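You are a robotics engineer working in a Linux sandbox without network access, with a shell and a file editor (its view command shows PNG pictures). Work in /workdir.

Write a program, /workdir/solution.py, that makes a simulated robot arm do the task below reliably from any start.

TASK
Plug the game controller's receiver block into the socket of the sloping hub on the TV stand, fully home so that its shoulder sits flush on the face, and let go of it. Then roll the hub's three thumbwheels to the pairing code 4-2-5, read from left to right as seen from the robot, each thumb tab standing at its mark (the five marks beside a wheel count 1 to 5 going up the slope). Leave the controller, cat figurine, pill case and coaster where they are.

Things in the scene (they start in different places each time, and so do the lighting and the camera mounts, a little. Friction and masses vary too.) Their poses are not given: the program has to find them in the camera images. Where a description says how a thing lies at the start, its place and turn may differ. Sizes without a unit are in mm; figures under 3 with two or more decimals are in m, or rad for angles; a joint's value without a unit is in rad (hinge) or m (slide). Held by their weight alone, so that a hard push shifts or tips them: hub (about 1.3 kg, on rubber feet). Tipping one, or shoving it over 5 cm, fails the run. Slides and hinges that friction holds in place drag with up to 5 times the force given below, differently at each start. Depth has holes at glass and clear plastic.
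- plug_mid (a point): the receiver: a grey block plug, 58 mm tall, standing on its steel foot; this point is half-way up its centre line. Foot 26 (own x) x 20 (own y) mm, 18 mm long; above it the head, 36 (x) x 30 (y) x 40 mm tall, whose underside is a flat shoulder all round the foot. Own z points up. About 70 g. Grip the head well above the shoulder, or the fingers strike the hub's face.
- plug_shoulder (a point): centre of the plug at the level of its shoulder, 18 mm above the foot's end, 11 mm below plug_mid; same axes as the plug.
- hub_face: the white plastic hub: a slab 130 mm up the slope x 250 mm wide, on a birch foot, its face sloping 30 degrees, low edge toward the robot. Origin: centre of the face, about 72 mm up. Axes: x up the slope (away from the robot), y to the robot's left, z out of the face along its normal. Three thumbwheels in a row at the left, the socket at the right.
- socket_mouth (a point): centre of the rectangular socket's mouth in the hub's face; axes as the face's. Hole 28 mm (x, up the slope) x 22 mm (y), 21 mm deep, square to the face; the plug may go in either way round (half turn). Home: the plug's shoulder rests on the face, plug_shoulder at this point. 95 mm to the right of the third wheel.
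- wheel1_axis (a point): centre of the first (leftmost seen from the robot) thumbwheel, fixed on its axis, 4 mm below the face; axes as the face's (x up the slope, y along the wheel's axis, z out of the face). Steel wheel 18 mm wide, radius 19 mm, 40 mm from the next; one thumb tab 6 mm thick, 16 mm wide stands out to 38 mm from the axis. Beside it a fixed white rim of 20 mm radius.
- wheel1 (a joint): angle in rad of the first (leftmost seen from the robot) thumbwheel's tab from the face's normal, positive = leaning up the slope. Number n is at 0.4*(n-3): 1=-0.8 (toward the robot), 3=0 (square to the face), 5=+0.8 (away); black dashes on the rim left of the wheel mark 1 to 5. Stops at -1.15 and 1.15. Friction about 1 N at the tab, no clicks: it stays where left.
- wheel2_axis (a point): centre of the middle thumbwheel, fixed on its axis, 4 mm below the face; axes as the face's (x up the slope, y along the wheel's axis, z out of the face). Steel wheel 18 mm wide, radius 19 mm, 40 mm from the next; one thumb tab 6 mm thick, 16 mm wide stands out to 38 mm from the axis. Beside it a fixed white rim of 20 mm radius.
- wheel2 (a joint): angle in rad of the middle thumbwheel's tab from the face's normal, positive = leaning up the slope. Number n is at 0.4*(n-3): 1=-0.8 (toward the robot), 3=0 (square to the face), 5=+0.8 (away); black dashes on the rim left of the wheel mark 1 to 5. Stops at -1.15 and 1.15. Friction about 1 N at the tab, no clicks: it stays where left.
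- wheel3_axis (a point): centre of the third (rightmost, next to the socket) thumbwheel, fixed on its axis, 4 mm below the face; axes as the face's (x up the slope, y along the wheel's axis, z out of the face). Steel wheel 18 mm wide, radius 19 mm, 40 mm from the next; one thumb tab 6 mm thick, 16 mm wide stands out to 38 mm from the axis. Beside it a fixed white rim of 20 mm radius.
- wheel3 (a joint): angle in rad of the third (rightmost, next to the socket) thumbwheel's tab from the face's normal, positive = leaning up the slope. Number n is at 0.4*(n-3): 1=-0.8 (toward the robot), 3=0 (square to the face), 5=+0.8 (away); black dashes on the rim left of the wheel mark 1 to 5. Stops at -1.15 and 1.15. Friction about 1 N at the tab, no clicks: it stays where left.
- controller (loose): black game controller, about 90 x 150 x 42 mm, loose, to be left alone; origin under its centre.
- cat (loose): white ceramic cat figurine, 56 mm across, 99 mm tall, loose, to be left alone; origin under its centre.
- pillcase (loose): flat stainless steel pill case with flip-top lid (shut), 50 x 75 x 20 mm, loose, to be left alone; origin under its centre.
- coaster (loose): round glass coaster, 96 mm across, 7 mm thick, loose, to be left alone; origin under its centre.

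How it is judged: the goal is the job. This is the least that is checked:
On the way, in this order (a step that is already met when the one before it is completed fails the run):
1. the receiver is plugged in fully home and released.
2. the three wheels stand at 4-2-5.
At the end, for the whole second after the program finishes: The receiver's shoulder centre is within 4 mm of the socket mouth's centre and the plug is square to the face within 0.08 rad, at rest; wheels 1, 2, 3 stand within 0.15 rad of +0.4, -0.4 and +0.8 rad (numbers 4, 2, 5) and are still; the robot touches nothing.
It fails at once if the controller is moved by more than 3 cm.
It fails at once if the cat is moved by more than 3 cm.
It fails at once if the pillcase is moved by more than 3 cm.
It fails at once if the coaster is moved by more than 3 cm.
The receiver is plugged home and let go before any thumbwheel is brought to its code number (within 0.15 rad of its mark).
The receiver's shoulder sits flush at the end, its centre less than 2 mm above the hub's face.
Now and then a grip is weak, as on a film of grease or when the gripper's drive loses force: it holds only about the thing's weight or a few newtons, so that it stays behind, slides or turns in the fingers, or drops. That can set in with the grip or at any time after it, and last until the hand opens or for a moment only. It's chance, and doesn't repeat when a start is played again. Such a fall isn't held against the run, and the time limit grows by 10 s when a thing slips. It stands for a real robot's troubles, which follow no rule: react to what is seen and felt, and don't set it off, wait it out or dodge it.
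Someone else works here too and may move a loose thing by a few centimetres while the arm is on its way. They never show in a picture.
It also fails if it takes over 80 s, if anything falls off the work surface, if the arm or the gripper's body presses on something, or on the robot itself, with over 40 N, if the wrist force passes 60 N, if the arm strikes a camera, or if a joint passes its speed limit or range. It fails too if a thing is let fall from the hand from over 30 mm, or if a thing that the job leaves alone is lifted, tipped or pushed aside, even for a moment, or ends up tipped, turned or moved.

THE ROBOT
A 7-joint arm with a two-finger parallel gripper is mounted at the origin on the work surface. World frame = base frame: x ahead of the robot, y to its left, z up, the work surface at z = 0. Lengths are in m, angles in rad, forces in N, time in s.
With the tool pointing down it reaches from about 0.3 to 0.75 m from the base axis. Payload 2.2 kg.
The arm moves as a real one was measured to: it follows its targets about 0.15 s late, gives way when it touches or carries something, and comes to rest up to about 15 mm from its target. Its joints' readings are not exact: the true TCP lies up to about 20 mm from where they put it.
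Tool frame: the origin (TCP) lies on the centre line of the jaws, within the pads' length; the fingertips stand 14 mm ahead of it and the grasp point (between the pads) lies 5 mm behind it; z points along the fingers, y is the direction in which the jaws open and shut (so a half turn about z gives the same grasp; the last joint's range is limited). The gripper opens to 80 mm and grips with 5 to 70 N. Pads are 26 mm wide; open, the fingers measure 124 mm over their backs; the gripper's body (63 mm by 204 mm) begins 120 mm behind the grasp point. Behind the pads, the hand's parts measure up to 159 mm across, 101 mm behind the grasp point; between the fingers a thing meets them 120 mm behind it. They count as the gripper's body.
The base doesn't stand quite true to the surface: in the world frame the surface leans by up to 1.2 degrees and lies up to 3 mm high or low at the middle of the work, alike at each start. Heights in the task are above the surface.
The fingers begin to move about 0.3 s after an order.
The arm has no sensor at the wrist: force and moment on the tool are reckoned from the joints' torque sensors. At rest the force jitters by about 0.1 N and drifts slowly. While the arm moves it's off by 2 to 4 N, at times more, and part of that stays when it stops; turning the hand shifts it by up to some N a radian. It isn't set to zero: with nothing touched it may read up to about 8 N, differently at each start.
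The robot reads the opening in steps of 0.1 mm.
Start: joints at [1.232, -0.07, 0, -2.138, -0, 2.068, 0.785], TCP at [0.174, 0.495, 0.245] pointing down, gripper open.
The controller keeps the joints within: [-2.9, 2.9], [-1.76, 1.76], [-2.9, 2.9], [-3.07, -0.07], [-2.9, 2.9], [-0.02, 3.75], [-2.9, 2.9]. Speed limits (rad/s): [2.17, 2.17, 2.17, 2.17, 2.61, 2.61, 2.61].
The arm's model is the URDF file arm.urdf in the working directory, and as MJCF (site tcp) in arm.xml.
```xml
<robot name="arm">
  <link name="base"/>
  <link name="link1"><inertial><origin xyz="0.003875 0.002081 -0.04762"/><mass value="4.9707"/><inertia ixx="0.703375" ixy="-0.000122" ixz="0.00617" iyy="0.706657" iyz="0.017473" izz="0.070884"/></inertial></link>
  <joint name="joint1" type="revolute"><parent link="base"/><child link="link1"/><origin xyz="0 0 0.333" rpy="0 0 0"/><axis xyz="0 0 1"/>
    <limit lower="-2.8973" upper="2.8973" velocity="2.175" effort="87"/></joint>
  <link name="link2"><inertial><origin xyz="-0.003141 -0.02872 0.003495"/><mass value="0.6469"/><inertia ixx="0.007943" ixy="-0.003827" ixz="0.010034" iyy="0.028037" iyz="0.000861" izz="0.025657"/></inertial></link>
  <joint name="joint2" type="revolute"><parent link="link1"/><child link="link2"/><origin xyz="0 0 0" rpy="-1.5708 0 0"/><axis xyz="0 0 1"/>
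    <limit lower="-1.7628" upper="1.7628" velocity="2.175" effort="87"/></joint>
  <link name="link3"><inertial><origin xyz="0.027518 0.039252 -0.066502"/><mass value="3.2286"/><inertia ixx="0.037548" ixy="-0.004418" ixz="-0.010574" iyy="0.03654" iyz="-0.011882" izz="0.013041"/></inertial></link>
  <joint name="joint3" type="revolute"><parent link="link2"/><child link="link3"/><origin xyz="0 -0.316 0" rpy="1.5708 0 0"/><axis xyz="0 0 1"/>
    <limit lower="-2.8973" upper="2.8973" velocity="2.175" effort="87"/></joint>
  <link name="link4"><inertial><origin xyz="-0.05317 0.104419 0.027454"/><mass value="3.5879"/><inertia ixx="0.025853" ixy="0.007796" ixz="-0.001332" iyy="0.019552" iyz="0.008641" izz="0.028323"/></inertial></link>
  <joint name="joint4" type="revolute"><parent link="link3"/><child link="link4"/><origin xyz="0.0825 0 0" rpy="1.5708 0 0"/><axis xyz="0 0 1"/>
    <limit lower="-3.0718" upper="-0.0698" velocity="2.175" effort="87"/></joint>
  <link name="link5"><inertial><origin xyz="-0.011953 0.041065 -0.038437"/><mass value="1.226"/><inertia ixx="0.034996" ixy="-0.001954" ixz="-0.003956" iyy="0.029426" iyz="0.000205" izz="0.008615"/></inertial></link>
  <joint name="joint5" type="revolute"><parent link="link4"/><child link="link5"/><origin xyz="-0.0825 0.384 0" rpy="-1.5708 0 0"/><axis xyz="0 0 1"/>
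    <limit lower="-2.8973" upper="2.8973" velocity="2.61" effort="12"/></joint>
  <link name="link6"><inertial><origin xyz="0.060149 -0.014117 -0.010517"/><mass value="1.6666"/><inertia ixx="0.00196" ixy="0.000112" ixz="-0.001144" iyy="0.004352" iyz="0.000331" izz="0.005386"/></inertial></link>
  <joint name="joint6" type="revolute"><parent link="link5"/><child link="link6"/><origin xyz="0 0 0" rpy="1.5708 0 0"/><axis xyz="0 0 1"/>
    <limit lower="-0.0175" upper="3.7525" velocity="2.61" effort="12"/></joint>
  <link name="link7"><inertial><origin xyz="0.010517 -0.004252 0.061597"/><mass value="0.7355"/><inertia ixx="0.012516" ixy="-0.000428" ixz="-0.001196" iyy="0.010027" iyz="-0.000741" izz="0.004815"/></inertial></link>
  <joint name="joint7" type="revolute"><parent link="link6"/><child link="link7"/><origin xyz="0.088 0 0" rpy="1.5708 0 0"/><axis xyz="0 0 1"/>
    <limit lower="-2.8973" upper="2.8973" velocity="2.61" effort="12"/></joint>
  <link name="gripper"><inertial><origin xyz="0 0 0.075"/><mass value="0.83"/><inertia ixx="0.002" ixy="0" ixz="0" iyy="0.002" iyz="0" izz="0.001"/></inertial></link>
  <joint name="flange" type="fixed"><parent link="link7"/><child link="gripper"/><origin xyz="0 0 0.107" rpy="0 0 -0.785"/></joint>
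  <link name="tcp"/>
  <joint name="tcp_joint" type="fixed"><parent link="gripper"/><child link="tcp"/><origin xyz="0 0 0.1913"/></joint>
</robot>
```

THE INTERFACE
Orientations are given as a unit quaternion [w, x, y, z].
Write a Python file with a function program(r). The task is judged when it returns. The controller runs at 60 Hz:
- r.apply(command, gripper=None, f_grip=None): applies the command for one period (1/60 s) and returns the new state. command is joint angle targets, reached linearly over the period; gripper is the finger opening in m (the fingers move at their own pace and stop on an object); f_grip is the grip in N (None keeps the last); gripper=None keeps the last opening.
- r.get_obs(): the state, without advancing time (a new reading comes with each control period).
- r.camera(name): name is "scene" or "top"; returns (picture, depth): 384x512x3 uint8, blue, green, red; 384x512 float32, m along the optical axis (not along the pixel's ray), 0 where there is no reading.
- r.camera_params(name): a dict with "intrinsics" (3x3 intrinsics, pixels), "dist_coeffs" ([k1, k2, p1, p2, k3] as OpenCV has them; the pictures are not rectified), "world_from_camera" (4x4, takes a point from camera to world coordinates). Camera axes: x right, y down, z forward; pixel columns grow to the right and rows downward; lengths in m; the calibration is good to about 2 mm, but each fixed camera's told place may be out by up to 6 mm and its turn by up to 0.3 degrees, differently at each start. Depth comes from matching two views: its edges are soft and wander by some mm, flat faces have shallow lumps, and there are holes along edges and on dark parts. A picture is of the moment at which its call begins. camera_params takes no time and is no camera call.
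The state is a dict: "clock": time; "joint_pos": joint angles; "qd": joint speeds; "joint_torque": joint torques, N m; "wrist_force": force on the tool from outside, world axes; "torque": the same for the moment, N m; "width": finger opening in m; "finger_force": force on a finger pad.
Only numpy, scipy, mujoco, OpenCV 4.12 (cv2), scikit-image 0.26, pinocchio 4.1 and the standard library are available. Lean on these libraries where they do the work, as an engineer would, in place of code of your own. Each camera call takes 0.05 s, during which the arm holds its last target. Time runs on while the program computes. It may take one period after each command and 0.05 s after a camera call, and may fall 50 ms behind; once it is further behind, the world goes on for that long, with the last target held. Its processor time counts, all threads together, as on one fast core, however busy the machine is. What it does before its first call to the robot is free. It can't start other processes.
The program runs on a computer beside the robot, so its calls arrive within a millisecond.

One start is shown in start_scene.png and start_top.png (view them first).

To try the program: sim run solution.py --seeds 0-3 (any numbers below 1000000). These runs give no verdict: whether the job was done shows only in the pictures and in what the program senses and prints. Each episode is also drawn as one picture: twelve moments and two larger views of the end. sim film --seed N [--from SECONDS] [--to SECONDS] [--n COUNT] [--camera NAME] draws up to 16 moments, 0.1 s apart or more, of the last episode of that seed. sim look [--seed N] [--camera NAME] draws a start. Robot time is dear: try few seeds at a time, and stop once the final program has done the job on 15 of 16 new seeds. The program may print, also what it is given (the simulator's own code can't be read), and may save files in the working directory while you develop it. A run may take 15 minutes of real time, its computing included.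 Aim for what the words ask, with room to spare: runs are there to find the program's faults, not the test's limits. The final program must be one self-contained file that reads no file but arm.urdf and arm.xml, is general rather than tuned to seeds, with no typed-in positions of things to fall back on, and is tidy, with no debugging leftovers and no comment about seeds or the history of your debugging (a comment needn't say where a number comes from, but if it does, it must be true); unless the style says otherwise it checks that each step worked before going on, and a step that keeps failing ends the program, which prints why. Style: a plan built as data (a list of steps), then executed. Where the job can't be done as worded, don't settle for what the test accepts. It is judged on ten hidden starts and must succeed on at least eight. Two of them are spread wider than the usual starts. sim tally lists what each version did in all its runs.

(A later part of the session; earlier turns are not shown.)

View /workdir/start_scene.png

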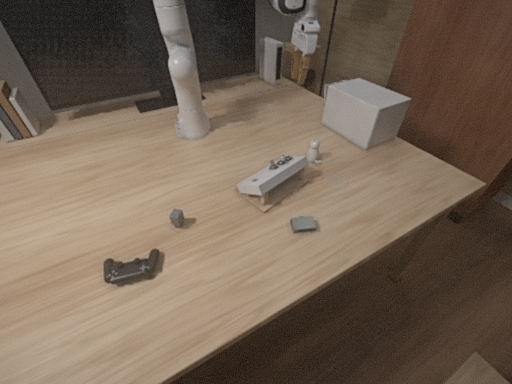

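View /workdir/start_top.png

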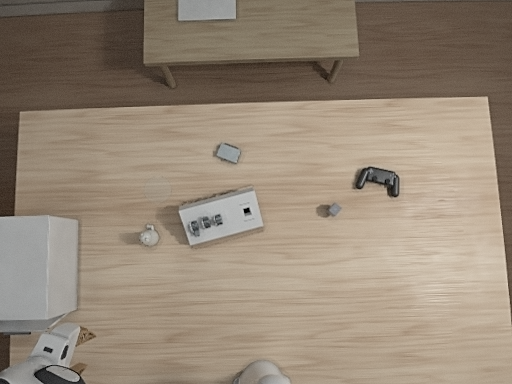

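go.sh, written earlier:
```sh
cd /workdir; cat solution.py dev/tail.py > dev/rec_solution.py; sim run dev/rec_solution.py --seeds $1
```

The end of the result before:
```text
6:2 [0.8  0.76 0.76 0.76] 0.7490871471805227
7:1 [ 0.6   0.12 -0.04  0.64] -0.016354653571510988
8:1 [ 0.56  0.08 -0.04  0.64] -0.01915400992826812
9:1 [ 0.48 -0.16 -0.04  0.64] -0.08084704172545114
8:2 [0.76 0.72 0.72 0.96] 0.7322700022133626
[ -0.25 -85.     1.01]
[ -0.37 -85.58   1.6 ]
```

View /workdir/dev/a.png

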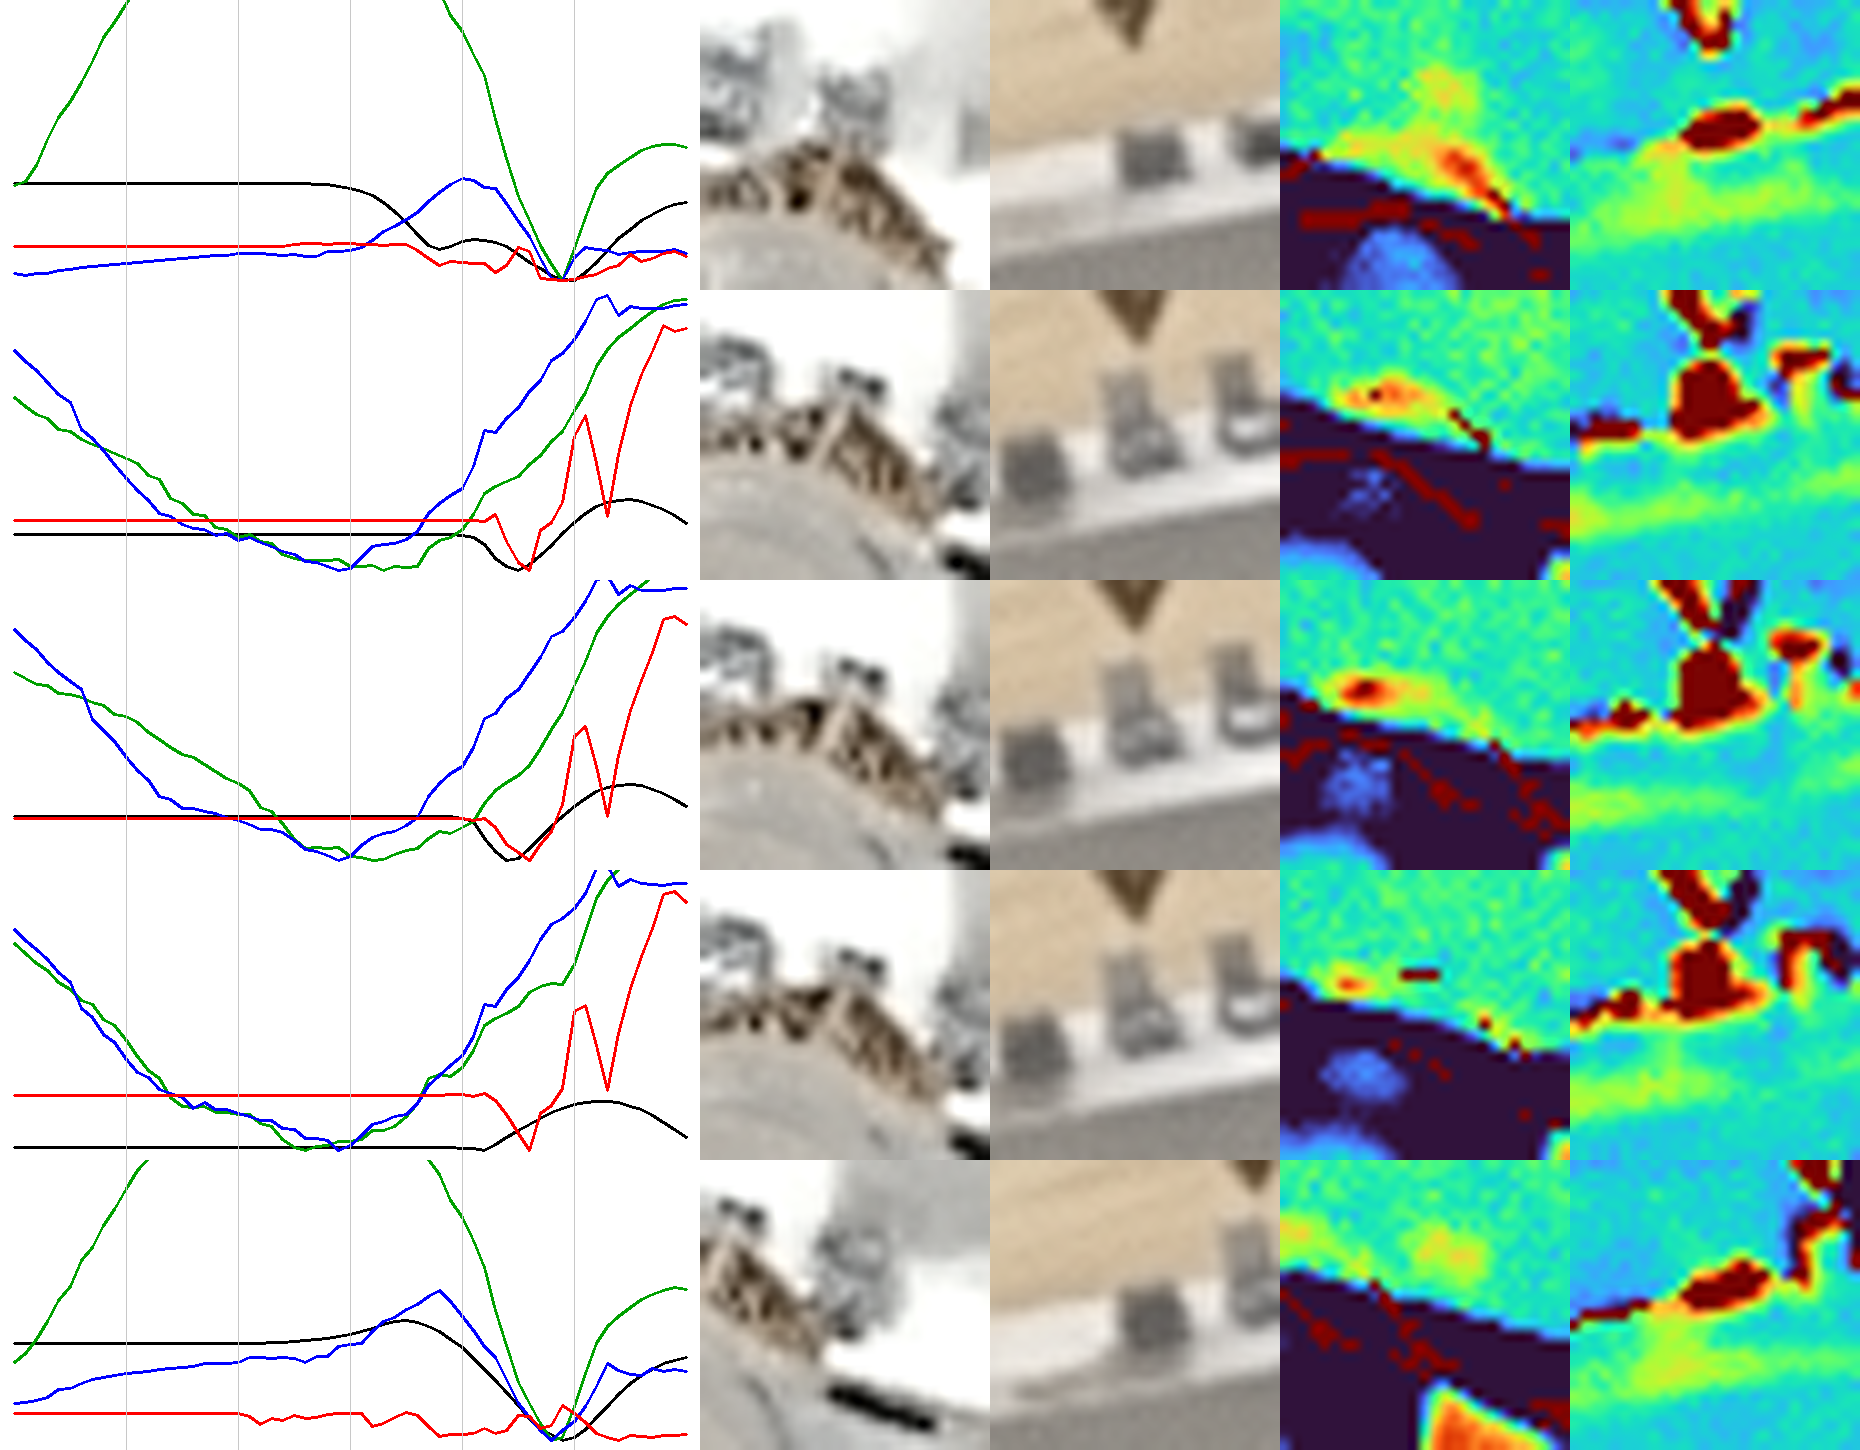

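```bash
cd /workdir; python - <<'E'
import sys;sys.path.insert(0,'dev');from ed import *
rep('''    def go_to_lookout(''','''    def drawn_back(self, wheel):
        """The nearest pose before a wheel that leaves the top camera a clear view of the tabs."""
        hub = self.belief.frame("hub")
        for rise in np.arange(0, 0.2, 0.025):
            target = pose((0, 0, rise)) @ self.at_hub((-0.065, AXLES[wheel][1], 0.085), 0.1)
            q = self.arm.posture(target)
            if q is not None and q[3] > -2.9:
                break
        return target

    def go_to_lookout(''')
rep('''        hub = self.belief.frame("hub")
        for rise''','''        for rise''')
rep('''        if np.linalg.norm((arm.aim - behind)[:3, 3]) > 0.21:
            arm.swing(above(behind), self.TRAVEL_HEIGHT)
        else:
            arm.move(above(behind), speed=0.2)
        arm.settle(3 * MM, 0.5)
        try:
            arm.move(behind, speed=0.08, force_limit=12.0)
''','''        arm.move(above(behind))
        try:
            arm.move(behind, speed=0.1, force_limit=12.0)
''')
rep('''            arm.move(clear, speed=0.05)
            arm.move(above(clear), speed=0.15)
''','''            arm.move(clear, speed=0.06)
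            arm.move(above(clear), self.drawn_back(wheel))
''')
between('''        """With the hand out of the way''','        for wheel in range(3)','''        """Read all the tabs again, in case setting one has disturbed another."""
        self.shoot()
''')
rep('''    from_scene = drawings(scene, tried)
    misfit = (top.depth_misfit(drawings(top, tried)) + scene.depth_misfit(from_scene)
              + 2 * scene.colour_misfit(from_scene))
''','''    misfit = 0
    for view, trust in zip(views, (0.7, 2.0)):
        drawn = drawings(view, tried)
        misfit += view.depth_misfit(drawn) + trust * view.colour_misfit(drawn)
''')
rep("    top, scene = views\n","")
rep("if abs(arm.width - grasp.width) > 3 * MM:","if not -5 * MM < arm.width - grasp.width < 1.5 * MM:")
done()
E
bash dev/go.sh 0; cat > dev/s3.py <<'E'
from rp import *
L=load(sys.argv[1]);b=at(L,0);t0,t1=float(sys.argv[2]),float(sys.argv[3]);n=int(sys.argv[4])
S=L['steps'];F=ndimage.uniform_filter1d(np.array([s[1]['wrist_force'] for s in S]),5,axis=0)
for k in range(0,len(S),n):
    aim,o,x,soft=S[k]
    if t0<o['clock']<t1:
        H=inv(b.frame('hub',x));A=H@b.hand(S[max(k-6,0)][0],x);T=H@b.hand(o['joint_pos'],x)
        print('%.2f'%o['clock'],'S' if soft else ' ',(T[:3,3]*1e3).round(1),'err',(twist(A,T)*1e3).round(1),'F',(H[:3,:3]@F[k]).round(1),'w %.1f %.1f'%(o['width']*1e3,o['finger_force']))
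E
python dev/s3.py 1 11 47 9
```

```text
seed 0: ran (45.51 s, 0.88 s of it while the program computed)
  peaks (forces smoothed over 0.04 s; joint_speed as a share of its limit): {'wrist_N': 13.52, 'joint_speed': 0.54}
  printed:
      0.6 s  survey: hub at [ 0.565 -0.032 -0.293], tabs at -0.57, +0.79, +0.11
      3.0 s  locate plug: on the table at [ 0.484 -0.343  0.019]
      8.7 s  take plug: fingers at 28.0 mm
     11.6 s  present plug: it sits 2.2 mm and 0.01 rad from the planned grip
     15.8 s  insert plug: 17.7 mm deep, 0.6 mm from where it was aimed
     17.4 s  release plug: done
     18.8 s  seat plug: shoulder +1.1 mm off the face, tilt 0.014 rad
     25.8 s  roll wheel 3: tab reads +0.75 rad
     35.1 s  roll wheel 2: tab reads -0.32 rad
     43.8 s  roll wheel 1: tab reads +0.41 rad
     44.1 s  inspect: tabs at +0.41, -0.33, +0.76
    The plug is home and the code is set.
    rec 1
seed 0 drawn, picture: /workdir/pics/film_9_0.png
1 run
11.03   [  6.4 -85.7  75.3] err [  6.   -0.7   0.5   1.6 -12.4  -1.5] F [ 5.4 -3.9 -6. ] w 28.0 44.8
11.18   [  1.9 -85.5  74.5] err [ 1.6 -0.5 -0.4  1.2 -4.7  0.2] F [ 5.1 -4.2 -5.6] w 28.0 44.8
11.63   [  0.2 -86.5  73.6] err [ 0.7 -0.6 -0.6  1.  -3.3  0.4] F [ 5.1 -4.  -4.7] w 28.0 44.8
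11.78   [  0.2 -86.5  73.6] err [ 0.7 -0.6 -0.6  1.  -3.3  0.5] F [ 5.7 -3.8 -5.2] w 28.0 44.8
11.93   [ -0.7 -86.6  72.9] err [-0.2 -0.7  0.1  0.6 -2.3  1.8] F [ 7.5 -3.1 -5.2] w 28.0 44.8
12.08   [ -4.4 -86.7  67.9] err [-3.9 -1.2  0.7 -0.6  4.5  2.1] F [ 6.3 -3.7 -3.2] w 28.0 44.8
12.23   [ -4.3 -86.2  58.4] err [-3.5 -1.  -0.1 -1.9 10.9  1.6] F [ 4.5 -3.4 -2.5] w 28.0 44.8
12.38   [ -2.4 -85.3  48.3] err [-1.5 -0.3 -3.  -1.3  9.7  1. ] F [ 5.  -4.5 -3.3] w 28.0 44.8
12.53   [ -2.2 -84.8  44.6] err [-1.3  0.2 -3.8 -0.2  6.5  0.8] F [ 7.  -2.9 -4.9] w 28.0 44.8
12.68   [  1.4 -84.6  47.3] err [ 2.3  0.4 -0.9  0.5 -1.5  0.5] F [ 5.2 -3.6 -5.4] w 28.0 44.8
12.83   [  1.5 -84.7  49.1] err [ 2.5  0.4  0.8  0.7 -3.9  0.4] F [ 6.7 -3.1 -5.1] w 28.0 44.8
12.98   [ -1.6 -84.9  48.5] err [-0.6  0.1  0.2  0.3  0.5  0.7] F [ 7.4 -4.9 -5.1] w 28.0 44.8
13.13   [ -1.6 -84.9  48.4] err [-0.7  0.1  0.2  0.3  0.6  0.6] F [ 8.  -4.2 -4.8] w 28.0 44.8
13.28   [ -1.6 -84.9  48.4] err [-0.7  0.2  0.2  0.4  0.5  0.6] F [ 7.6 -5.1 -4.9] w 28.0 44.8
13.43   [ -1.6 -84.9  48.5] err [-0.7  0.1  0.2  0.3  0.6  0.7] F [ 6.3 -4.8 -4. ] w 28.0 44.8
13.58   [ -1.5 -84.9  48.5] err [-0.6  0.1  0.3  0.3  0.5  0.6] F [ 6.3 -4.8 -4. ] w 28.0 44.8
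13.73   [ -1.4 -84.8  48.5] err [-0.4  0.2  0.3  0.4  0.2  0.7] F [ 6.7 -5.  -4.9] w 28.0 44.8
13.88 S [ -1.4 -85.1  48.4] err [-0.5 -0.   0.5 -0.   0.4  0.3] F [ 6.1 -3.8 -4.1] w 28.0 44.8
14.03 S [ -3.1 -86.5  46. ] err [-2.1 -1.5  1.1 -2.5  4.6 -1.2] F [ 5.9 -2.6 -4.3] w 28.0 44.8
14.18 S [ -2.5 -86.1  43.2] err [-1.6 -1.   1.3 -1.9  4.  -0.9] F [ 3.8 -4.6  7.6] w 28.0 44.9
14.33 S [ -1.2 -85.9  43.9] err [-0.3 -0.8  2.1 -1.6  1.6 -0.8] F [ 5.  -4.3 -4. ] w 27.9 44.9
14.48 S [ -0.8 -85.5  43.3] err [ 0.2 -0.4  1.5 -0.9 -0.4 -0.5] F [ 6.  -4.5 -3.3] w 27.9 44.9
14.63 S [ -1.5 -84.6  39.5] err [-0.5  0.4  0.7  0.4  0.3  0.4] F [ 5.8 -3.8 -4.7] w 27.9 44.9
14.78 S [ -1.5 -85.   35.5] err [-0.5 -0.  -0.3  0.1  1.2 -0.1] F [ 6.3 -3.8 -3.8] w 27.9 44.9
14.93 S [ -1.5 -84.7  31.7] err [-0.1 -0.1  0.4 -0.1  0.5 -0.2] F [ 6.1 -3.8 -3.7] w 27.9 44.9
15.08 S [ -1.4 -84.4  27.1] err [0.  0.3 0.3 0.2 0.7 0. ] F [ 5.8 -4.3 -2.2] w 27.9 44.9
15.23 S [ -1.4 -84.5  25.5] err [ 0.   0.2  3.2 -0.3  0.8 -0.6] F [ 2.1 -5.4 10.1] w 27.9 44.9
15.38 S [ -1.5 -84.5  25.4] err [-0.1  0.1  3.1 -0.4  0.9 -0.6] F [ 1.9 -5.3  9.8] w 27.9 44.9
15.53 S [ -1.3 -84.5  25.6] err [ 0.1  0.2  2.5 -0.3  0.5 -0.6] F [ 3.2 -5.4  2.9] w 27.9 44.9
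15.88 S [ -0.5 -84.8  26.3] err [ 1.7  0.1  1.4  0.2 -3.1 -0.3] F [ 4.8 -2.9 -4.6] w 28.8 19.9
16.03 S [ -1.  -84.8  25.9] err [ 1.2  0.1  0.6  0.2 -2.2 -0.1] F [ 5.2 -2.6 -4.4] w 28.8 19.9
16.18 S [ -1.  -84.8  25.9] err [ 1.2  0.1  0.6  0.2 -2.2 -0.1] F [ 5.8 -2.9 -3.9] w 32.2 0.0
16.33 S [ -1.  -84.8  25.9] err [ 1.2  0.1  0.6  0.2 -2.2 -0.1] F [ 5.6 -3.3 -2.9] w 46.0 0.0
16.48 S [ -1.  -84.8  25.9] err [ 1.2  0.1  0.6  0.2 -2.3 -0.1] F [ 5.6 -3.4 -3.3] w 49.8 0.0
16.63   [ -1.  -84.8  25.9] err [ 1.2  0.1  0.6  0.2 -2.2 -0.1] F [ 5.6 -3.1 -3.4] w 49.9 0.0
16.78   [  0.1 -84.5  26.7] err [ 2.   0.3  0.3  0.6 -4.4  0.1] F [ 4.7 -3.9 -5.5] w 49.9 0.0
16.93   [  6.1 -83.4  32.6] err [  6.2   1.5  -1.9   2.1 -15.6   0.8] F [ 5.3 -4.6 -6.2] w 49.9 0.0
17.08   [  9.9 -83.9  49. ] err [  6.8   1.   -1.4  -0.8 -12.8  -5. ] F [ 6.3 -3.6 -5.4] w 49.9 0.0
17.23   [  9.9 -84.7  69.2] err [ 4.2  0.2  5.  -1.9 -9.1 -5. ] F [ 6.5 -4.4 -4.5] w 49.9 0.0
17.38   [  7.  -85.6  76. ] err [ 0.4 -0.7  6.8 -2.1 -5.8 -3.5] F [ 7.5 -4.9 -4. ] w 49.9 0.0
17.53   [  1.2 -85.7  70. ] err [-5.4 -0.9  0.6 -2.7  8.3 -2.4] F [ 5.3 -4.5 -5.1] w 49.9 0.0
17.68   [  4.2 -84.7  70.9] err [-0.5  0.1 -3.4 -0.7  2.8 -1. ] F [ 5.5 -3.8 -5.3] w 49.9 0.0
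17.83   [  6.  -83.   84.7] err [ 5.8  2.   0.2  1.8 -8.9  0.7] F [ 5.9 -3.1 -4.6] w 39.1 0.0
17.98   [  1.4 -84.8  90.7] err [ 1.4  0.2  5.7  0.1 -9.8 -1. ] F [ 8.2 -3.5 -2.5] w 24.3 0.0
18.13   [ -3.7 -86.2  85.5] err [-3.7 -1.2  0.5 -1.7  3.9 -1.8] F [ 6.6 -3.4 -4.2] w 9.3 0.0
18.28   [ -0.9 -85.9  83.6] err [-0.9 -0.9 -1.4 -1.7  3.9 -2. ] F [ 6.3 -4.7 -4.6] w 0.6 0.0
18.43   [  1.8 -85.7  84.7] err [ 1.8 -0.7 -0.3 -1.2 -0.9 -1.9] F [ 6.1 -5.3 -3.2] w 0.5 0.0
18.86   [  0.9 -85.6  84.6] err [ 0.2 -0.8 -0.6 -1.4  1.3 -1.6] F [ 5.  -4.  -3.9] w 0.5 0.0
19.01   [  0.7 -83.7  84.7] err [ 0.2  0.1 -0.3  0.4  1.3  1.5] F [ 6.3 -5.7 -4.2] w 0.5 0.0
19.16   [ -2.3 -71.   83.6] err [-0.6  0.6  1.6  3.5  4.1  8.6] F [ 5.9 -6.5 -2.8] w 0.5 0.0
19.31   [-11.  -37.7  77.2] err [-3.6  4.5  1.9  2.2  4.   9.2] F [ 5.7 -5.5 -3.8] w 0.5 0.0
19.46   [-19.6  -0.7  67.4] err [-5.5  9.1 -0.8  5.8  4.8  6.8] F [ 6.  -2.9 -3.6] w 0.5 0.0
19.61   [-19.1  11.4  60.6] err [-1.1  3.9 -3.9  3.   4.7  2.4] F [ 6.  -2.1 -3.1] w 0.5 0.0
19.76   [-14.3  10.5  62.4] err [ 4.2  0.5 -1.6  2.5 -3.5  0.7] F [ 5.7 -4.1 -3.9] w 0.5 0.0
19.91   [-15.7  10.5  64.4] err [ 2.9  0.5  0.7  3.  -4.9  2.7] F [ 6.8 -2.9 -2.9] w 0.5 0.0
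20.06   [-21.5   5.2  58.9] err [-2.  -4.8  0.9 -5.5  5.1  2.1] F [ 7.3 -2.  -2.4] w 0.5 0.0
20.21   [-24.9   6.6  46.9] err [-3.4 -3.4  0.3 -3.2  3.9  0.4] F [ 5.9 -4.6 -3.2] w 0.5 0.0
20.36   [-24.5  11.   38.1] err [-2.   1.  -4.3  2.5  2.7 -0.1] F [ 5.7 -5.3 -4.1] w 0.5 0.0
20.51   [-17.5  13.9  41.4] err [ 5.   3.9 -0.9  7.  -9.8  0.8] F [ 6.5 -3.6 -5. ] w 0.5 0.0
20.66   [-18.3  11.9  43.7] err [ 4.2  1.9  1.4  4.  -8.8 -0.5] F [ 7.1 -3.2 -4.8] w 0.5 0.0
20.81   [-22.8  10.5  42.8] err [-0.3  0.5  0.5  1.7 -1.8 -0.2] F [ 6.7 -3.5 -2.5] w 0.5 0.0
20.96   [-22.7  10.4  42.8] err [-0.2  0.5  0.5  1.6 -1.8 -0.2] F [ 6.3 -3.7 -2.9] w 0.5 0.0
21.11   [-22.3  10.4  42.9] err [ 0.2  0.4  0.6  1.5 -2.4 -0.6] F [ 6.4 -3.5 -2.9] w 0.5 0.0
21.26   [-20.5   9.2  42.9] err [ 0.6 -0.8  0.6 -0.7 -2.8 -2.3] F [ 5.8 -2.7 -2.8] w 0.5 0.0
21.41   [-16.5   9.   42.8] err [ 1.  -0.9  0.5 -2.3 -3.2 -5.2] F [ 5.2 -2.4 -4. ] w 0.5 0.0
21.56   [-11.1   8.9  42.3] err [ 0.7 -1.   0.1 -2.2 -0.8 -4.1] F [ 4.  -3.4 -4.5] w 0.5 0.6
21.71   [-6.7  9.  41.6] err [-0.7 -0.9  0.1 -2.7  2.5 -2.2] F [ 3.1 -3.3 -3.1] w 0.5 0.7
21.86   [-0.8  9.1 40.1] err [-0.4 -0.9  0.3 -2.2  1.7 -1.4] F [ 3.7 -4.9 -2.3] w 0.5 0.8
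22.01   [ 4.   9.3 37.6] err [ 0.5 -0.7 -0.2 -1.4  0.3 -1. ] F [ 3.7 -3.9 -1.5] w 0.5 0.7
22.16   [ 5.4  9.3 36. ] err [ 0.1 -0.7 -0.7 -1.3  0.7 -0.7] F [ 4.9 -4.  -2.3] w 0.5 0.6
22.31   [ 5.1  9.4 35.8] err [-0.4 -0.6 -0.7 -1.3  1.2 -0.4] F [ 4.5 -3.7 -2.4] w 0.5 0.6
22.46   [ 5.2  9.4 35.8] err [-0.4 -0.6 -0.6 -1.2  1.1 -0.4] F [ 4.8 -3.3 -2.3] w 0.5 0.6
22.61   [ 5.1  9.4 35.8] err [-0.7 -0.5 -0.3 -1.1  1.3 -0.4] F [ 4.8 -3.7 -2.4] w 0.5 0.6
22.76   [ 5.5  9.3 35.8] err [-1.2 -0.7  0.6 -0.5  1.3 -0.1] F [ 4.7 -3.4 -3.2] w 0.5 0.6
22.91   [ 6.4  9.6 35. ] err [-1.1 -0.4  0.7 -0.5  1.   0.1] F [ 4.9 -3.3 -1.6] w 0.5 0.7
23.06   [ 7.4  9.9 34. ] err [-0.4 -0.1  0.1 -0.5  0.8  0.1] F [ 6.  -6.6 -1.3] w 0.5 0.7
23.21   [ 7.5  9.9 33.9] err [-0.4 -0.1 -0.  -0.6  0.9  0.1] F [ 5.5 -6.  -1.4] w 0.5 0.6
23.36   [ 7.5  9.9 33.9] err [-0.4 -0.1 -0.  -0.6  0.9  0. ] F [ 5.3 -5.7 -1.5] w 0.5 0.6
23.51   [ 5.7 11.1 33.8] err [ 0.3  1.2 -1.1  0.5  2.9  2.7] F [ 7.2 -4.1 -3.1] w 0.5 0.0
23.66   [ 0.  12.1 34.5] err [-1.2  2.1 -2.3  2.4  7.   6.2] F [ 6.4 -5.2 -3. ] w 0.5 0.0
23.81   [ 0.3 10.6 36.1] err [-0.5  0.6 -0.8  1.7  3.6  4.2] F [ 6.4 -3.4 -4.7] w 0.5 0.0
23.96   [ 3.4 11.5 38.7] err [ 2.2  1.5  0.4  3.6 -3.2  3.6] F [ 4.6 -3.5 -5.9] w 0.5 0.0
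24.11   [ 5.9 14.4 48.8] err [  5.8   4.3  -2.3   8.6 -11.8   3.3] F [ 8.7 -3.9 -6.1] w 0.5 0.0
24.26   [-18.4  12.9  68.6] err [-1.9  3.4 -0.4 -0.   3.8  6.8] F [ 9.7 -4.  -4.4] w 0.5 0.0
24.41   [-59.1  10.1  85.3] err [-13.    0.5   5.4  -9.5   5.3   6.8] F [ 5.  -3.7 -2.4] w 0.5 0.0
24.56   [-73.3   6.4  91.5] err [-10.4  -3.5   6.9  -6.9  -3.6  -1.4] F [ 4.2 -1.9 -2.6] w 0.5 0.0
24.71   [-61.2   2.1  88.9] err [  3.7  -7.9   3.8  -8.   -9.5 -14.3] F [ 5.1 -4.2 -1.6] w 0.5 0.0
24.86   [-63.9   6.   83.3] err [ 1.  -3.9 -1.8 -3.8  3.5 -5.5] F [ 6.3 -5.1 -3.6] w 0.5 0.0
25.01   [-67.2  12.9  83.6] err [-2.2  2.9 -1.5  1.7  5.6  5.9] F [ 6.9 -4.9 -4.7] w 0.5 0.0
25.16   [-63.5   9.9  85.3] err [ 1.5 -0.1  0.2 -0.8 -1.3 -0.8] F [ 5.6 -3.2 -4.1] w 0.5 0.0
25.31   [-63.9   7.4  85.2] err [ 1.1 -2.6  0.1 -3.2 -0.6 -5.2] F [ 5.9 -2.8 -2.8] w 0.5 0.0
25.46   [-64.6   8.7  85.3] err [ 0.4 -1.3  0.3 -1.8 -0.1 -2.4] F [ 7.2 -3.4 -3.2] w 0.5 0.0
25.88   [-63.8  10.   85. ] err [ 0.1 -0.4  0.4 -1.2 -0.2 -0.6] F [ 7.6 -4.3 -2. ] w 0.5 0.0
26.02   [-63.6  10.   85. ] err [ 0.3 -0.4  0.4 -1.1 -0.5 -0.6] F [ 7.3 -4.  -1.9] w 0.5 0.0
26.18   [-55.1  11.3  85.4] err [ 2.  -1.   1.8  4.7 -9.7 -6.1] F [ 3.  -5.  -3.6] w 0.5 0.0
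26.32   [-28.7  14.7  81.9] err [  5.4  -4.1   2.    5.4 -12.6  -8.2] F [ 3.6 -5.7 -3.1] w 0.5 0.0
26.48   [ 7.7 31.3 73.9] err [ 7.8  2.1 -0.3  6.3 -7.2 -1.8] F [ 5.3 -4.6 -2.8] w 0.5 0.0
26.62   [39.4 49.4 64.4] err [ 5.8  9.3 -4.1  7.7 -0.6  1.7] F [ 5.4 -3.2 -3.6] w 0.5 0.0
26.77   [61.1 51.4 59.5] err [ 5.8  3.7 -5.5  2.1 -0.1  1.2] F [ 7.1 -3.6 -4.4] w 0.5 0.0
26.93   [64.8 50.4 61.2] err [ 3.2  0.5 -2.8 -0.5 -1.1  1.7] F [ 5.3 -3.8 -4.5] w 0.5 0.0
27.07   [59.2 52.4 63.7] err [-2.4  2.4 -0.3  1.8  2.1  7.7] F [ 7.  -3.4 -5.4] w 0.5 0.0
27.23   [57.9 50.7 63.3] err [-3.5  0.7  0.6  0.1  4.3  6.2] F [ 7.2 -2.3 -3.8] w 0.5 0.0
27.38   [55.  47.9 57.6] err [-5.2 -2.1  2.6 -3.5 10.8  3.4] F [ 7.2 -3.2 -2. ] w 0.5 0.0
27.52   [52.5 48.5 42. ] err [-5.2 -1.6  0.8 -0.6  9.8  1.2] F [ 6.2 -3.6 -1.9] w 0.5 0.0
27.68   [51.5 50.3 24.1] err [-3.8  0.2 -4.2  0.3  6.9  0.6] F [ 6.1 -3.8 -3.6] w 0.5 0.0
27.82   [53.3 51.2 17.4] err [-0.8  1.2 -4.9  1.1  2.9  0.4] F [ 4.8 -4.  -2.8] w 0.5 0.0
27.98   [58.4 52.  21.9] err [ 4.5  2.   0.3  4.3 -7.3 -0.8] F [ 4.8 -4.4 -3.5] w 0.5 0.0
28.12   [59.  51.9 24.1] err [ 5.1  1.9  2.4  5.1 -9.7 -1.1] F [ 6.8 -2.9 -3.9] w 0.5 0.0
28.27   [53.2 50.5 22.1] err [-0.8  0.5  0.5  2.4 -0.7  0.5] F [ 6.7 -3.4 -3.1] w 0.5 0.0
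28.43   [53.4 50.5 22. ] err [-0.6  0.5  0.3  2.3 -0.8  0.5] F [ 7.7 -3.  -3.5] w 0.5 0.0
28.57   [54.2 50.7 22.2] err [ 0.2  0.7  0.6  2.5 -2.1  0.3] F [ 7.7 -4.  -4.4] w 0.5 0.0
28.73   [52.5 49.7 21.7] err [-0.5 -0.3  0.  -0.2 -0.4 -0.4] F [ 7.3 -1.9 -3.3] w 0.5 0.0
28.88   [48.7 48.5 20.6] err [-1.8 -1.5 -1.3 -3.4  4.5  0.2] F [ 6.5 -3.8 -3.1] w 0.5 0.0
29.02   [45.2 49.8 21.2] err [-1.4 -0.2 -1.9 -4.6  6.6  1.3] F [ 7.3 -3.9 -4.6] w 0.5 0.0
29.18   [43.3 50.6 24.8] err [ 1.5  0.6 -0.9 -1.1 -1.1  0.5] F [ 9.1 -4.8 -6.7] w 0.5 1.4
29.32   [40.8 50.4 29.2] err [ 3.6  0.4 -0.   1.9 -7.  -0.7] F [10.7 -3.7 -6.1] w 0.5 1.9
29.48   [35.4 50.4 33.5] err [ 3.2  0.4  1.1  1.6 -6.6 -0.3] F [11.6 -3.8 -5.3] w 0.5 2.1
29.62   [29.2 50.3 36.9] err [ 2.3  0.3  2.   1.5 -6.  -0.3] F [11.9 -3.3 -4.8] w 0.5 2.2
29.77   [22.5 50.1 38.3] err [ 1.3  0.1  2.   1.3 -4.6 -0.3] F [11.3 -1.6 -1.8] w 0.5 2.0
29.93   [15.8 49.7 37.8] err [-0.1 -0.3  1.1  0.3 -1.7 -0.3] F [10.9 -3.2 -0.8] w 0.5 2.2
30.07   [12.3 49.7 37.3] err [ 0.1 -0.3  0.7  0.  -0.9 -0.5] F [12.4 -4.4 -0.9] w 0.5 2.2
30.23   [10.4 49.6 36.9] err [-0.  -0.4  0.6 -0.8  0.5 -0.4] F [11.3 -2.2 -0.1] w 0.5 2.2
30.38   [10.1 49.5 36.8] err [-0.  -0.5  0.6 -0.9  0.8 -0.4] F [11.8 -2.3 -0.8] w 0.5 2.1
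30.52   [10.2 49.5 36.8] err [ 0.  -0.5  0.6 -0.9  0.8 -0.5] F [12.3 -2.4 -0.7] w 0.5 2.1
30.68   [ 9.9 49.6 36.7] err [ 0.2 -0.3  0.7 -0.6  0.2  0.1] F [12.4 -2.8  0.3] w 0.5 2.2
30.82   [ 8.1 49.6 36.3] err [-0.5 -0.4  0.7 -0.8  0.8  0.3] F [12.6 -3.1  1.3] w 0.5 2.2
30.98   [ 6.4 49.6 35.9] err [-1.1 -0.3  0.9 -0.8  1.5  0.2] F [10.7 -4.5  1. ] w 0.5 2.2
31.12   [ 6.2 49.7 35.9] err [-0.8 -0.3  1.  -0.8  1.4  0.2] F [11.2 -4.2  0.5] w 0.5 2.1
31.27   [ 6.2 49.6 35.8] err [-0.8 -0.4  1.  -0.8  1.4  0. ] F [11.5 -3.9 -0.4] w 0.5 2.1
31.43   [ 6.3 49.6 35.6] err [-0.7 -0.4  0.7 -0.4  1.  -0.2] F [11.4 -3.8 -0.2] w 0.5 2.1
31.57   [ 6.3 49.6 35.5] err [-0.7 -0.4  0.7 -0.4  0.9 -0.2] F [11.  -3.9  0.3] w 0.5 2.1
31.73   [ 6.3 49.6 35.5] err [-0.7 -0.4  0.7 -0.4  0.9 -0.3] F [10.9 -4.   0.2] w 0.5 2.1
31.88   [ 6.4 49.7 35.4] err [-0.6 -0.3  0.6 -0.4  0.9 -0.3] F [11.4 -4.1  0.1] w 0.5 2.1
32.02   [ 6.5 49.7 35.2] err [-0.5 -0.3  0.3 -0.5  1.1 -0.3] F [11.4 -3.6  0.2] w 0.5 2.1
32.17   [ 6.5 49.7 35.1] err [-0.5 -0.3  0.3 -0.5  1.1 -0.3] F [11.4 -3.8  0.6] w 0.5 2.1
32.33   [ 6.5 49.7 35.1] err [-0.5 -0.3  0.3 -0.5  1.1 -0.2] F [11.2 -3.7  0.5] w 0.5 2.0
32.48   [ 6.5 49.7 35.1] err [-0.5 -0.3  0.3 -0.4  1.  -0.3] F [10.9 -3.7  0.3] w 0.5 2.0
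32.62   [ 6.5 49.7 35.1] err [-0.5 -0.3  0.3 -0.4  1.  -0.3] F [10.9 -4.3  0.3] w 0.5 2.0
32.77   [ 6.6 49.7 35.1] err [-0.4 -0.3  0.3 -0.4  1.  -0.4] F [10.6 -4.2  0.8] w 0.5 1.9
32.92   [ 7.9 50.2 35.3] err [-0.   0.2  0.1  0.2 -0.9 -0.4] F [ 5.7 -4.9 -1.8] w 0.5 0.2
33.08   [11.8 51.5 36.2] err [-1.   1.5 -1.1  2.1 -5.4 -3.7] F [ 5.6 -3.5 -3.2] w 0.5 0.0
33.23   [15.  51.4 37.1] err [ 1.   1.4 -0.7  1.1 -5.1 -4.8] F [ 6.3 -4.1 -4. ] w 0.5 0.0
33.38   [14.3 50.9 37. ] err [ 0.2  0.9 -1.3 -0.2 -2.2 -3.8] F [ 7.2 -2.4 -4.3] w 0.5 0.0
33.52   [15.  52.8 40.7] err [ 0.9  2.7 -6.2  2.7 -1.8 -1.7] F [ 6.2 -4.4 -6.3] w 0.5 0.0
33.67   [ 2.5 54.6 57.8] err [-0.1  4.8 -5.   4.9  4.8  7.8] F [ 9.9 -3.1 -5.1] w 0.5 0.0
33.83   [-36.   48.8  76.6] err [-10.6  -0.5   1.2 -12.2  13.7  11.1] F [ 7.9 -4.  -2.9] w 0.5 0.0
33.98   [-69.2  48.   86.3] err [-16.   -1.8   4.   -7.6   8.1   4.4] F [ 4.4 -3.4 -3.7] w 0.5 0.0
34.12   [-69.3  43.9  87.4] err [-5.  -6.1  2.4 -8.   2.6 -3.9] F [ 6.  -3.2 -2.5] w 0.5 0.0
34.27   [-63.7  44.   83.9] err [ 1.3 -6.  -1.2 -8.6  3.1 -9.3] F [ 7.4 -4.2 -2.6] w 0.5 0.0
34.42   [-67.2  49.   81.7] err [-2.2 -1.  -3.4 -2.7  9.   1. ] F [ 6.6 -5.2 -3. ] w 0.5 0.0
34.58   [-66.4  50.8  82.9] err [-1.4  0.9 -2.2  0.3  5.7  3.2] F [ 6.5 -4.  -2.5] w 0.5 0.0
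34.73   [-64.5  50.8  84.1] err [ 0.5  0.8 -1.   0.7  1.6  2.2] F [ 6.3 -3.4 -2.2] w 0.5 0.0
35.13   [-65.3  49.7  83.7] err [-0.5  0.2 -1.   0.   2.7  2.1] F [ 6.3 -2.9 -4.8] w 0.5 0.0
35.28   [-63.9  49.5  83.9] err [ 0.6 -0.5 -0.6  0.1  0.   0.4] F [ 4.4 -3.9 -3.4] w 0.5 0.0
35.43   [-51.7  54.6  81.4] err [  4.8  -6.6   2.7   3.  -13.  -15.4] F [ 3.4 -7.  -2. ] w 0.5 0.0
35.58   [-36.5  82.2  68.5] err [ 7.3 -0.5  0.9  4.3 -8.2 -6.4] F [ 8.1 -5.2 -3.5] w 0.5 0.0
35.73   [-40.7 105.4  57. ] err [-0.4 15.4 -7.1  8.   6.5 10.3] F [ 6.3 -2.  -3.5] w 0.5 0.0
35.88   [-42.8  91.1  58.3] err [-2.6  1.1 -5.7 -3.2  9.1  0.9] F [ 6.2 -3.3 -4.2] w 0.5 0.0
36.03   [-39.5  85.3  62.9] err [ 1.2 -4.7  1.5 -5.1 -0.6 -0.3] F [ 8.2 -4.2 -2.3] w 0.5 0.0
36.18   [-47.7  90.   55.1] err [-5.3 -0.1  4.2 -3.4  6.4 10.4] F [ 7.2 -2.6 -2.3] w 0.5 0.0
36.33   [-49.6  88.2  35.9] err [-4.8 -1.8 -2.3 -2.6  7.2  4.9] F [ 5.5 -4.  -2.9] w 0.5 0.0
36.48   [-46.   89.3  26.1] err [-0.1 -0.7 -6.9  0.8  2.9  2.2] F [ 5.7 -4.1 -4.5] w 0.5 0.0
36.63   [-43.   98.7  32.7] err [ 3.   8.7 -0.1 12.  -7.3  3.7] F [ 4.6 -3.1 -3.3] w 0.5 0.0
36.78   [-43.7  92.7  34.7] err [ 2.2  2.7  1.9  3.4 -4.8 -1.6] F [ 7.8 -2.9 -3. ] w 0.5 0.0
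36.93   [-47.2  86.9  32.5] err [-1.2 -3.1 -0.3 -4.   2.2 -6.6] F [ 7.2 -2.8 -4.2] w 0.5 0.0
37.08   [-47.9  90.1  33.1] err [-1.9  0.1  0.3 -0.5  2.  -1.8] F [ 6.8 -4.2 -3.5] w 0.5 0.0
37.23   [-46.6  90.5  33.3] err [-0.6  0.5  0.5  0.1  0.2 -2.4] F [ 7.5 -5.8 -3.2] w 0.5 0.0
37.38   [-45.5  90.   33.3] err [ 0.2  0.   0.5 -0.2 -1.  -3.2] F [ 6.8 -5.1 -3.8] w 0.5 0.0
37.53   [-42.8  91.3  33.8] err [ 1.3  1.3  1.   2.2 -4.6 -0.3] F [ 5.5 -4.3 -4. ] w 0.5 0.0
37.68   [-39.8  91.2  33.9] err [ 0.9  1.2  0.7  2.3 -3.5  0.5] F [ 4.2 -4.7 -2.5] w 0.5 0.0
37.83   [-34.5  90.7  34.6] err [ 1.5  0.8 -0.1  2.7 -3.   0.1] F [ 4.9 -3.  -3.9] w 0.5 0.0
37.98   [-31.4  90.8  35.4] err [-0.8  0.9 -1.4  0.1  2.3  1.1] F [ 2.3 -2.9 -5.3] w 0.5 0.7
38.13   [-28.9  90.9  36.9] err [-3.6  0.9 -2.3 -1.2  6.7  1.3] F [ 2.5 -4.7 -5.8] w 0.5 1.3
38.28   [-20.6  90.6  40.4] err [-0.9  0.6 -0.6  0.1  2.2  0.6] F [ 2.8 -2.1 -5.9] w 0.5 1.3
38.43   [-13.6  89.9  42.3] err [ 0.4 -0.1  0.5 -0.8  0.9  0.5] F [ 2.6 -3.5 -5.1] w 0.5 1.3
38.58   [-10.   89.4  43. ] err [-0.8 -0.5  1.  -1.3  1.8  0.6] F [ 1.7 -3.1 -4.7] w 0.5 1.3
38.73   [-7.  89.2 43. ] err [-0.9 -0.8  1.2 -0.8  1.1  0.1] F [ 3.  -2.7 -4.6] w 0.5 1.3
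38.88   [-5.7 89.2 42.6] err [-0.7 -0.8  0.9 -0.9  0.7 -0.3] F [ 3.2 -4.  -3.2] w 0.5 1.4
39.03   [-5.7 89.2 42.5] err [-0.9 -0.8  0.8 -0.9  0.8 -0.2] F [ 3.7 -2.7 -2.8] w 0.5 1.0
39.18   [-5.6 89.3 42.5] err [-0.9 -0.7  0.8 -0.9  0.7 -0.2] F [ 2.1 -2.3 -2.5] w 0.5 1.4
39.33   [-4.2 89.4 42.3] err [-0.3 -0.6  0.9 -0.8  0.1 -0.4] F [ 1.8 -3.1 -2.3] w 0.5 1.5
39.48   [-2.3 89.5 41.8] err [ 0.4 -0.5  0.7 -1.4  0.4 -0. ] F [ 2.3 -4.5 -1.3] w 0.5 1.5
39.63   [-1.8 89.4 41.1] err [-0.1 -0.6  0.3 -1.4  0.8  0.2] F [ 3.4 -2.4  0.1] w 0.5 1.3
39.78   [-1.9 89.4 40.9] err [-0.5 -0.6  0.2 -1.5  1.1  0.4] F [ 4.4 -2.3 -0.5] w 0.5 0.9
39.93   [-1.9 89.3 40.9] err [-0.5 -0.7  0.2 -1.6  1.2  0.1] F [ 4.6 -2.  -0.5] w 0.5 0.9
40.08   [-1.9 89.3 40.9] err [-0.5 -0.6  0.2 -1.5  1.1  0.3] F [ 4.3 -2.  -0.8] w 0.5 0.9
40.23   [-1.9 89.3 40.9] err [-0.5 -0.7  0.2 -1.6  1.2  0.3] F [ 4.3 -2.1 -0.8] w 0.5 1.0
40.38   [-1.9 89.3 40.9] err [-0.5 -0.7  0.2 -1.5  1.1  0.3] F [ 4.3 -2.1 -0.8] w 0.5 1.0
40.53   [-1.9 89.3 40.9] err [-0.4 -0.7  0.2 -1.5  1.1  0.2] F [ 4.1 -2.1 -0.6] w 0.5 1.0
40.68   [-1.9 89.4 40.9] err [-0.5 -0.6  0.2 -1.5  1.1  0.3] F [ 4.  -1.8 -0.4] w 0.5 1.1
40.83   [-1.8 89.4 41. ] err [-0.4 -0.6  0.2 -1.5  1.   0.3] F [ 3.6 -1.7 -0.5] w 0.5 1.1
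40.98   [-1.8 89.4 40.9] err [-0.4 -0.6  0.2 -1.5  1.1  0.3] F [ 3.4 -2.  -0.3] w 0.5 1.1
41.13   [-1.9 89.4 40.9] err [-0.4 -0.6  0.2 -1.5  1.1  0.4] F [ 3.4 -1.9 -0.3] w 0.5 1.2
41.28   [-1.8 89.4 41. ] err [-0.3 -0.6  0.2 -1.4  0.9  0.2] F [ 3.5 -1.9 -0.6] w 0.5 1.2
41.43   [-1.8 89.4 41. ] err [-0.4 -0.6  0.2 -1.4  0.9  0.4] F [ 3.6 -1.9 -0.7] w 0.5 1.3
41.58   [-2.3 89.9 40.9] err [ 1.5 -0.1 -0.8 -0.5  1.   1.1] F [ 4.7 -2.7 -2.7] w 0.5 0.4
41.73   [-4.9 91.9 40.6] err [ 3.1  1.9 -3.   5.3 -1.5  5.4] F [ 6.2 -3.7 -3.2] w 0.5 0.0
41.88   [-5.2 93.1 41.5] err [ 3.2  3.1 -2.2  5.9 -3.1  5. ] F [ 6.8 -4.  -4.5] w 0.5 0.0
42.03   [-3.1 93.6 44.1] err [ 5.   3.5 -1.3  8.1 -7.8  3.3] F [ 5.5 -4.3 -6.3] w 0.5 0.0
42.18   [-8.4 95.5 54.8] err [ 3.7  5.4 -3.5 11.1 -7.1  3.7] F [ 9.4 -3.3 -5.9] w 0.5 0.0
42.33   [-38.7  91.4  74.9] err [-4.2  1.8  0.5 -5.5  2.4  8.7] F [ 8.1 -3.7 -3.7] w 0.5 0.0
42.48   [-72.6  88.5  89.7] err [-13.6  -1.5   6.6  -6.4   0.6   2.3] F [ 3.9 -3.3 -2.6] w 0.5 0.0
42.63   [-67.1  83.3  91. ] err [ -2.2  -6.7   5.9  -6.5  -6.  -12. ] F [ 5.2 -3.1 -3.1] w 0.5 0.0
42.78   [-58.2  82.2  84.5] err [  6.8  -7.8  -0.6  -7.5  -5.5 -12.2] F [ 7.8 -4.1 -1.9] w 0.5 0.0
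42.93   [-66.8  92.   82.4] err [-1.9  2.  -2.6  1.1  4.4  5.5] F [ 5.9 -4.4 -3.7] w 0.5 0.0
43.08   [-64.8  94.8  85.4] err [ 0.2  4.9  0.4  5.5 -1.9  4.5] F [ 6.  -3.9 -3.1] w 0.5 0.0
43.23   [-61.3  88.1  85.3] err [ 3.6 -1.9  0.2 -0.4 -4.3 -9.2] F [ 6.6 -2.5 -2.9] w 0.5 0.0
43.38   [-64.5  89.3  85.2] err [ 0.4 -0.7  0.1  0.3 -1.  -4.4] F [ 5.6 -3.2 -3.8] w 0.5 0.0
43.53   [-65.4  91.5  85.7] err [-0.5  1.5  0.7  2.6 -1.2  0.1] F [ 6.1 -4.  -3. ] w 0.5 0.0
```

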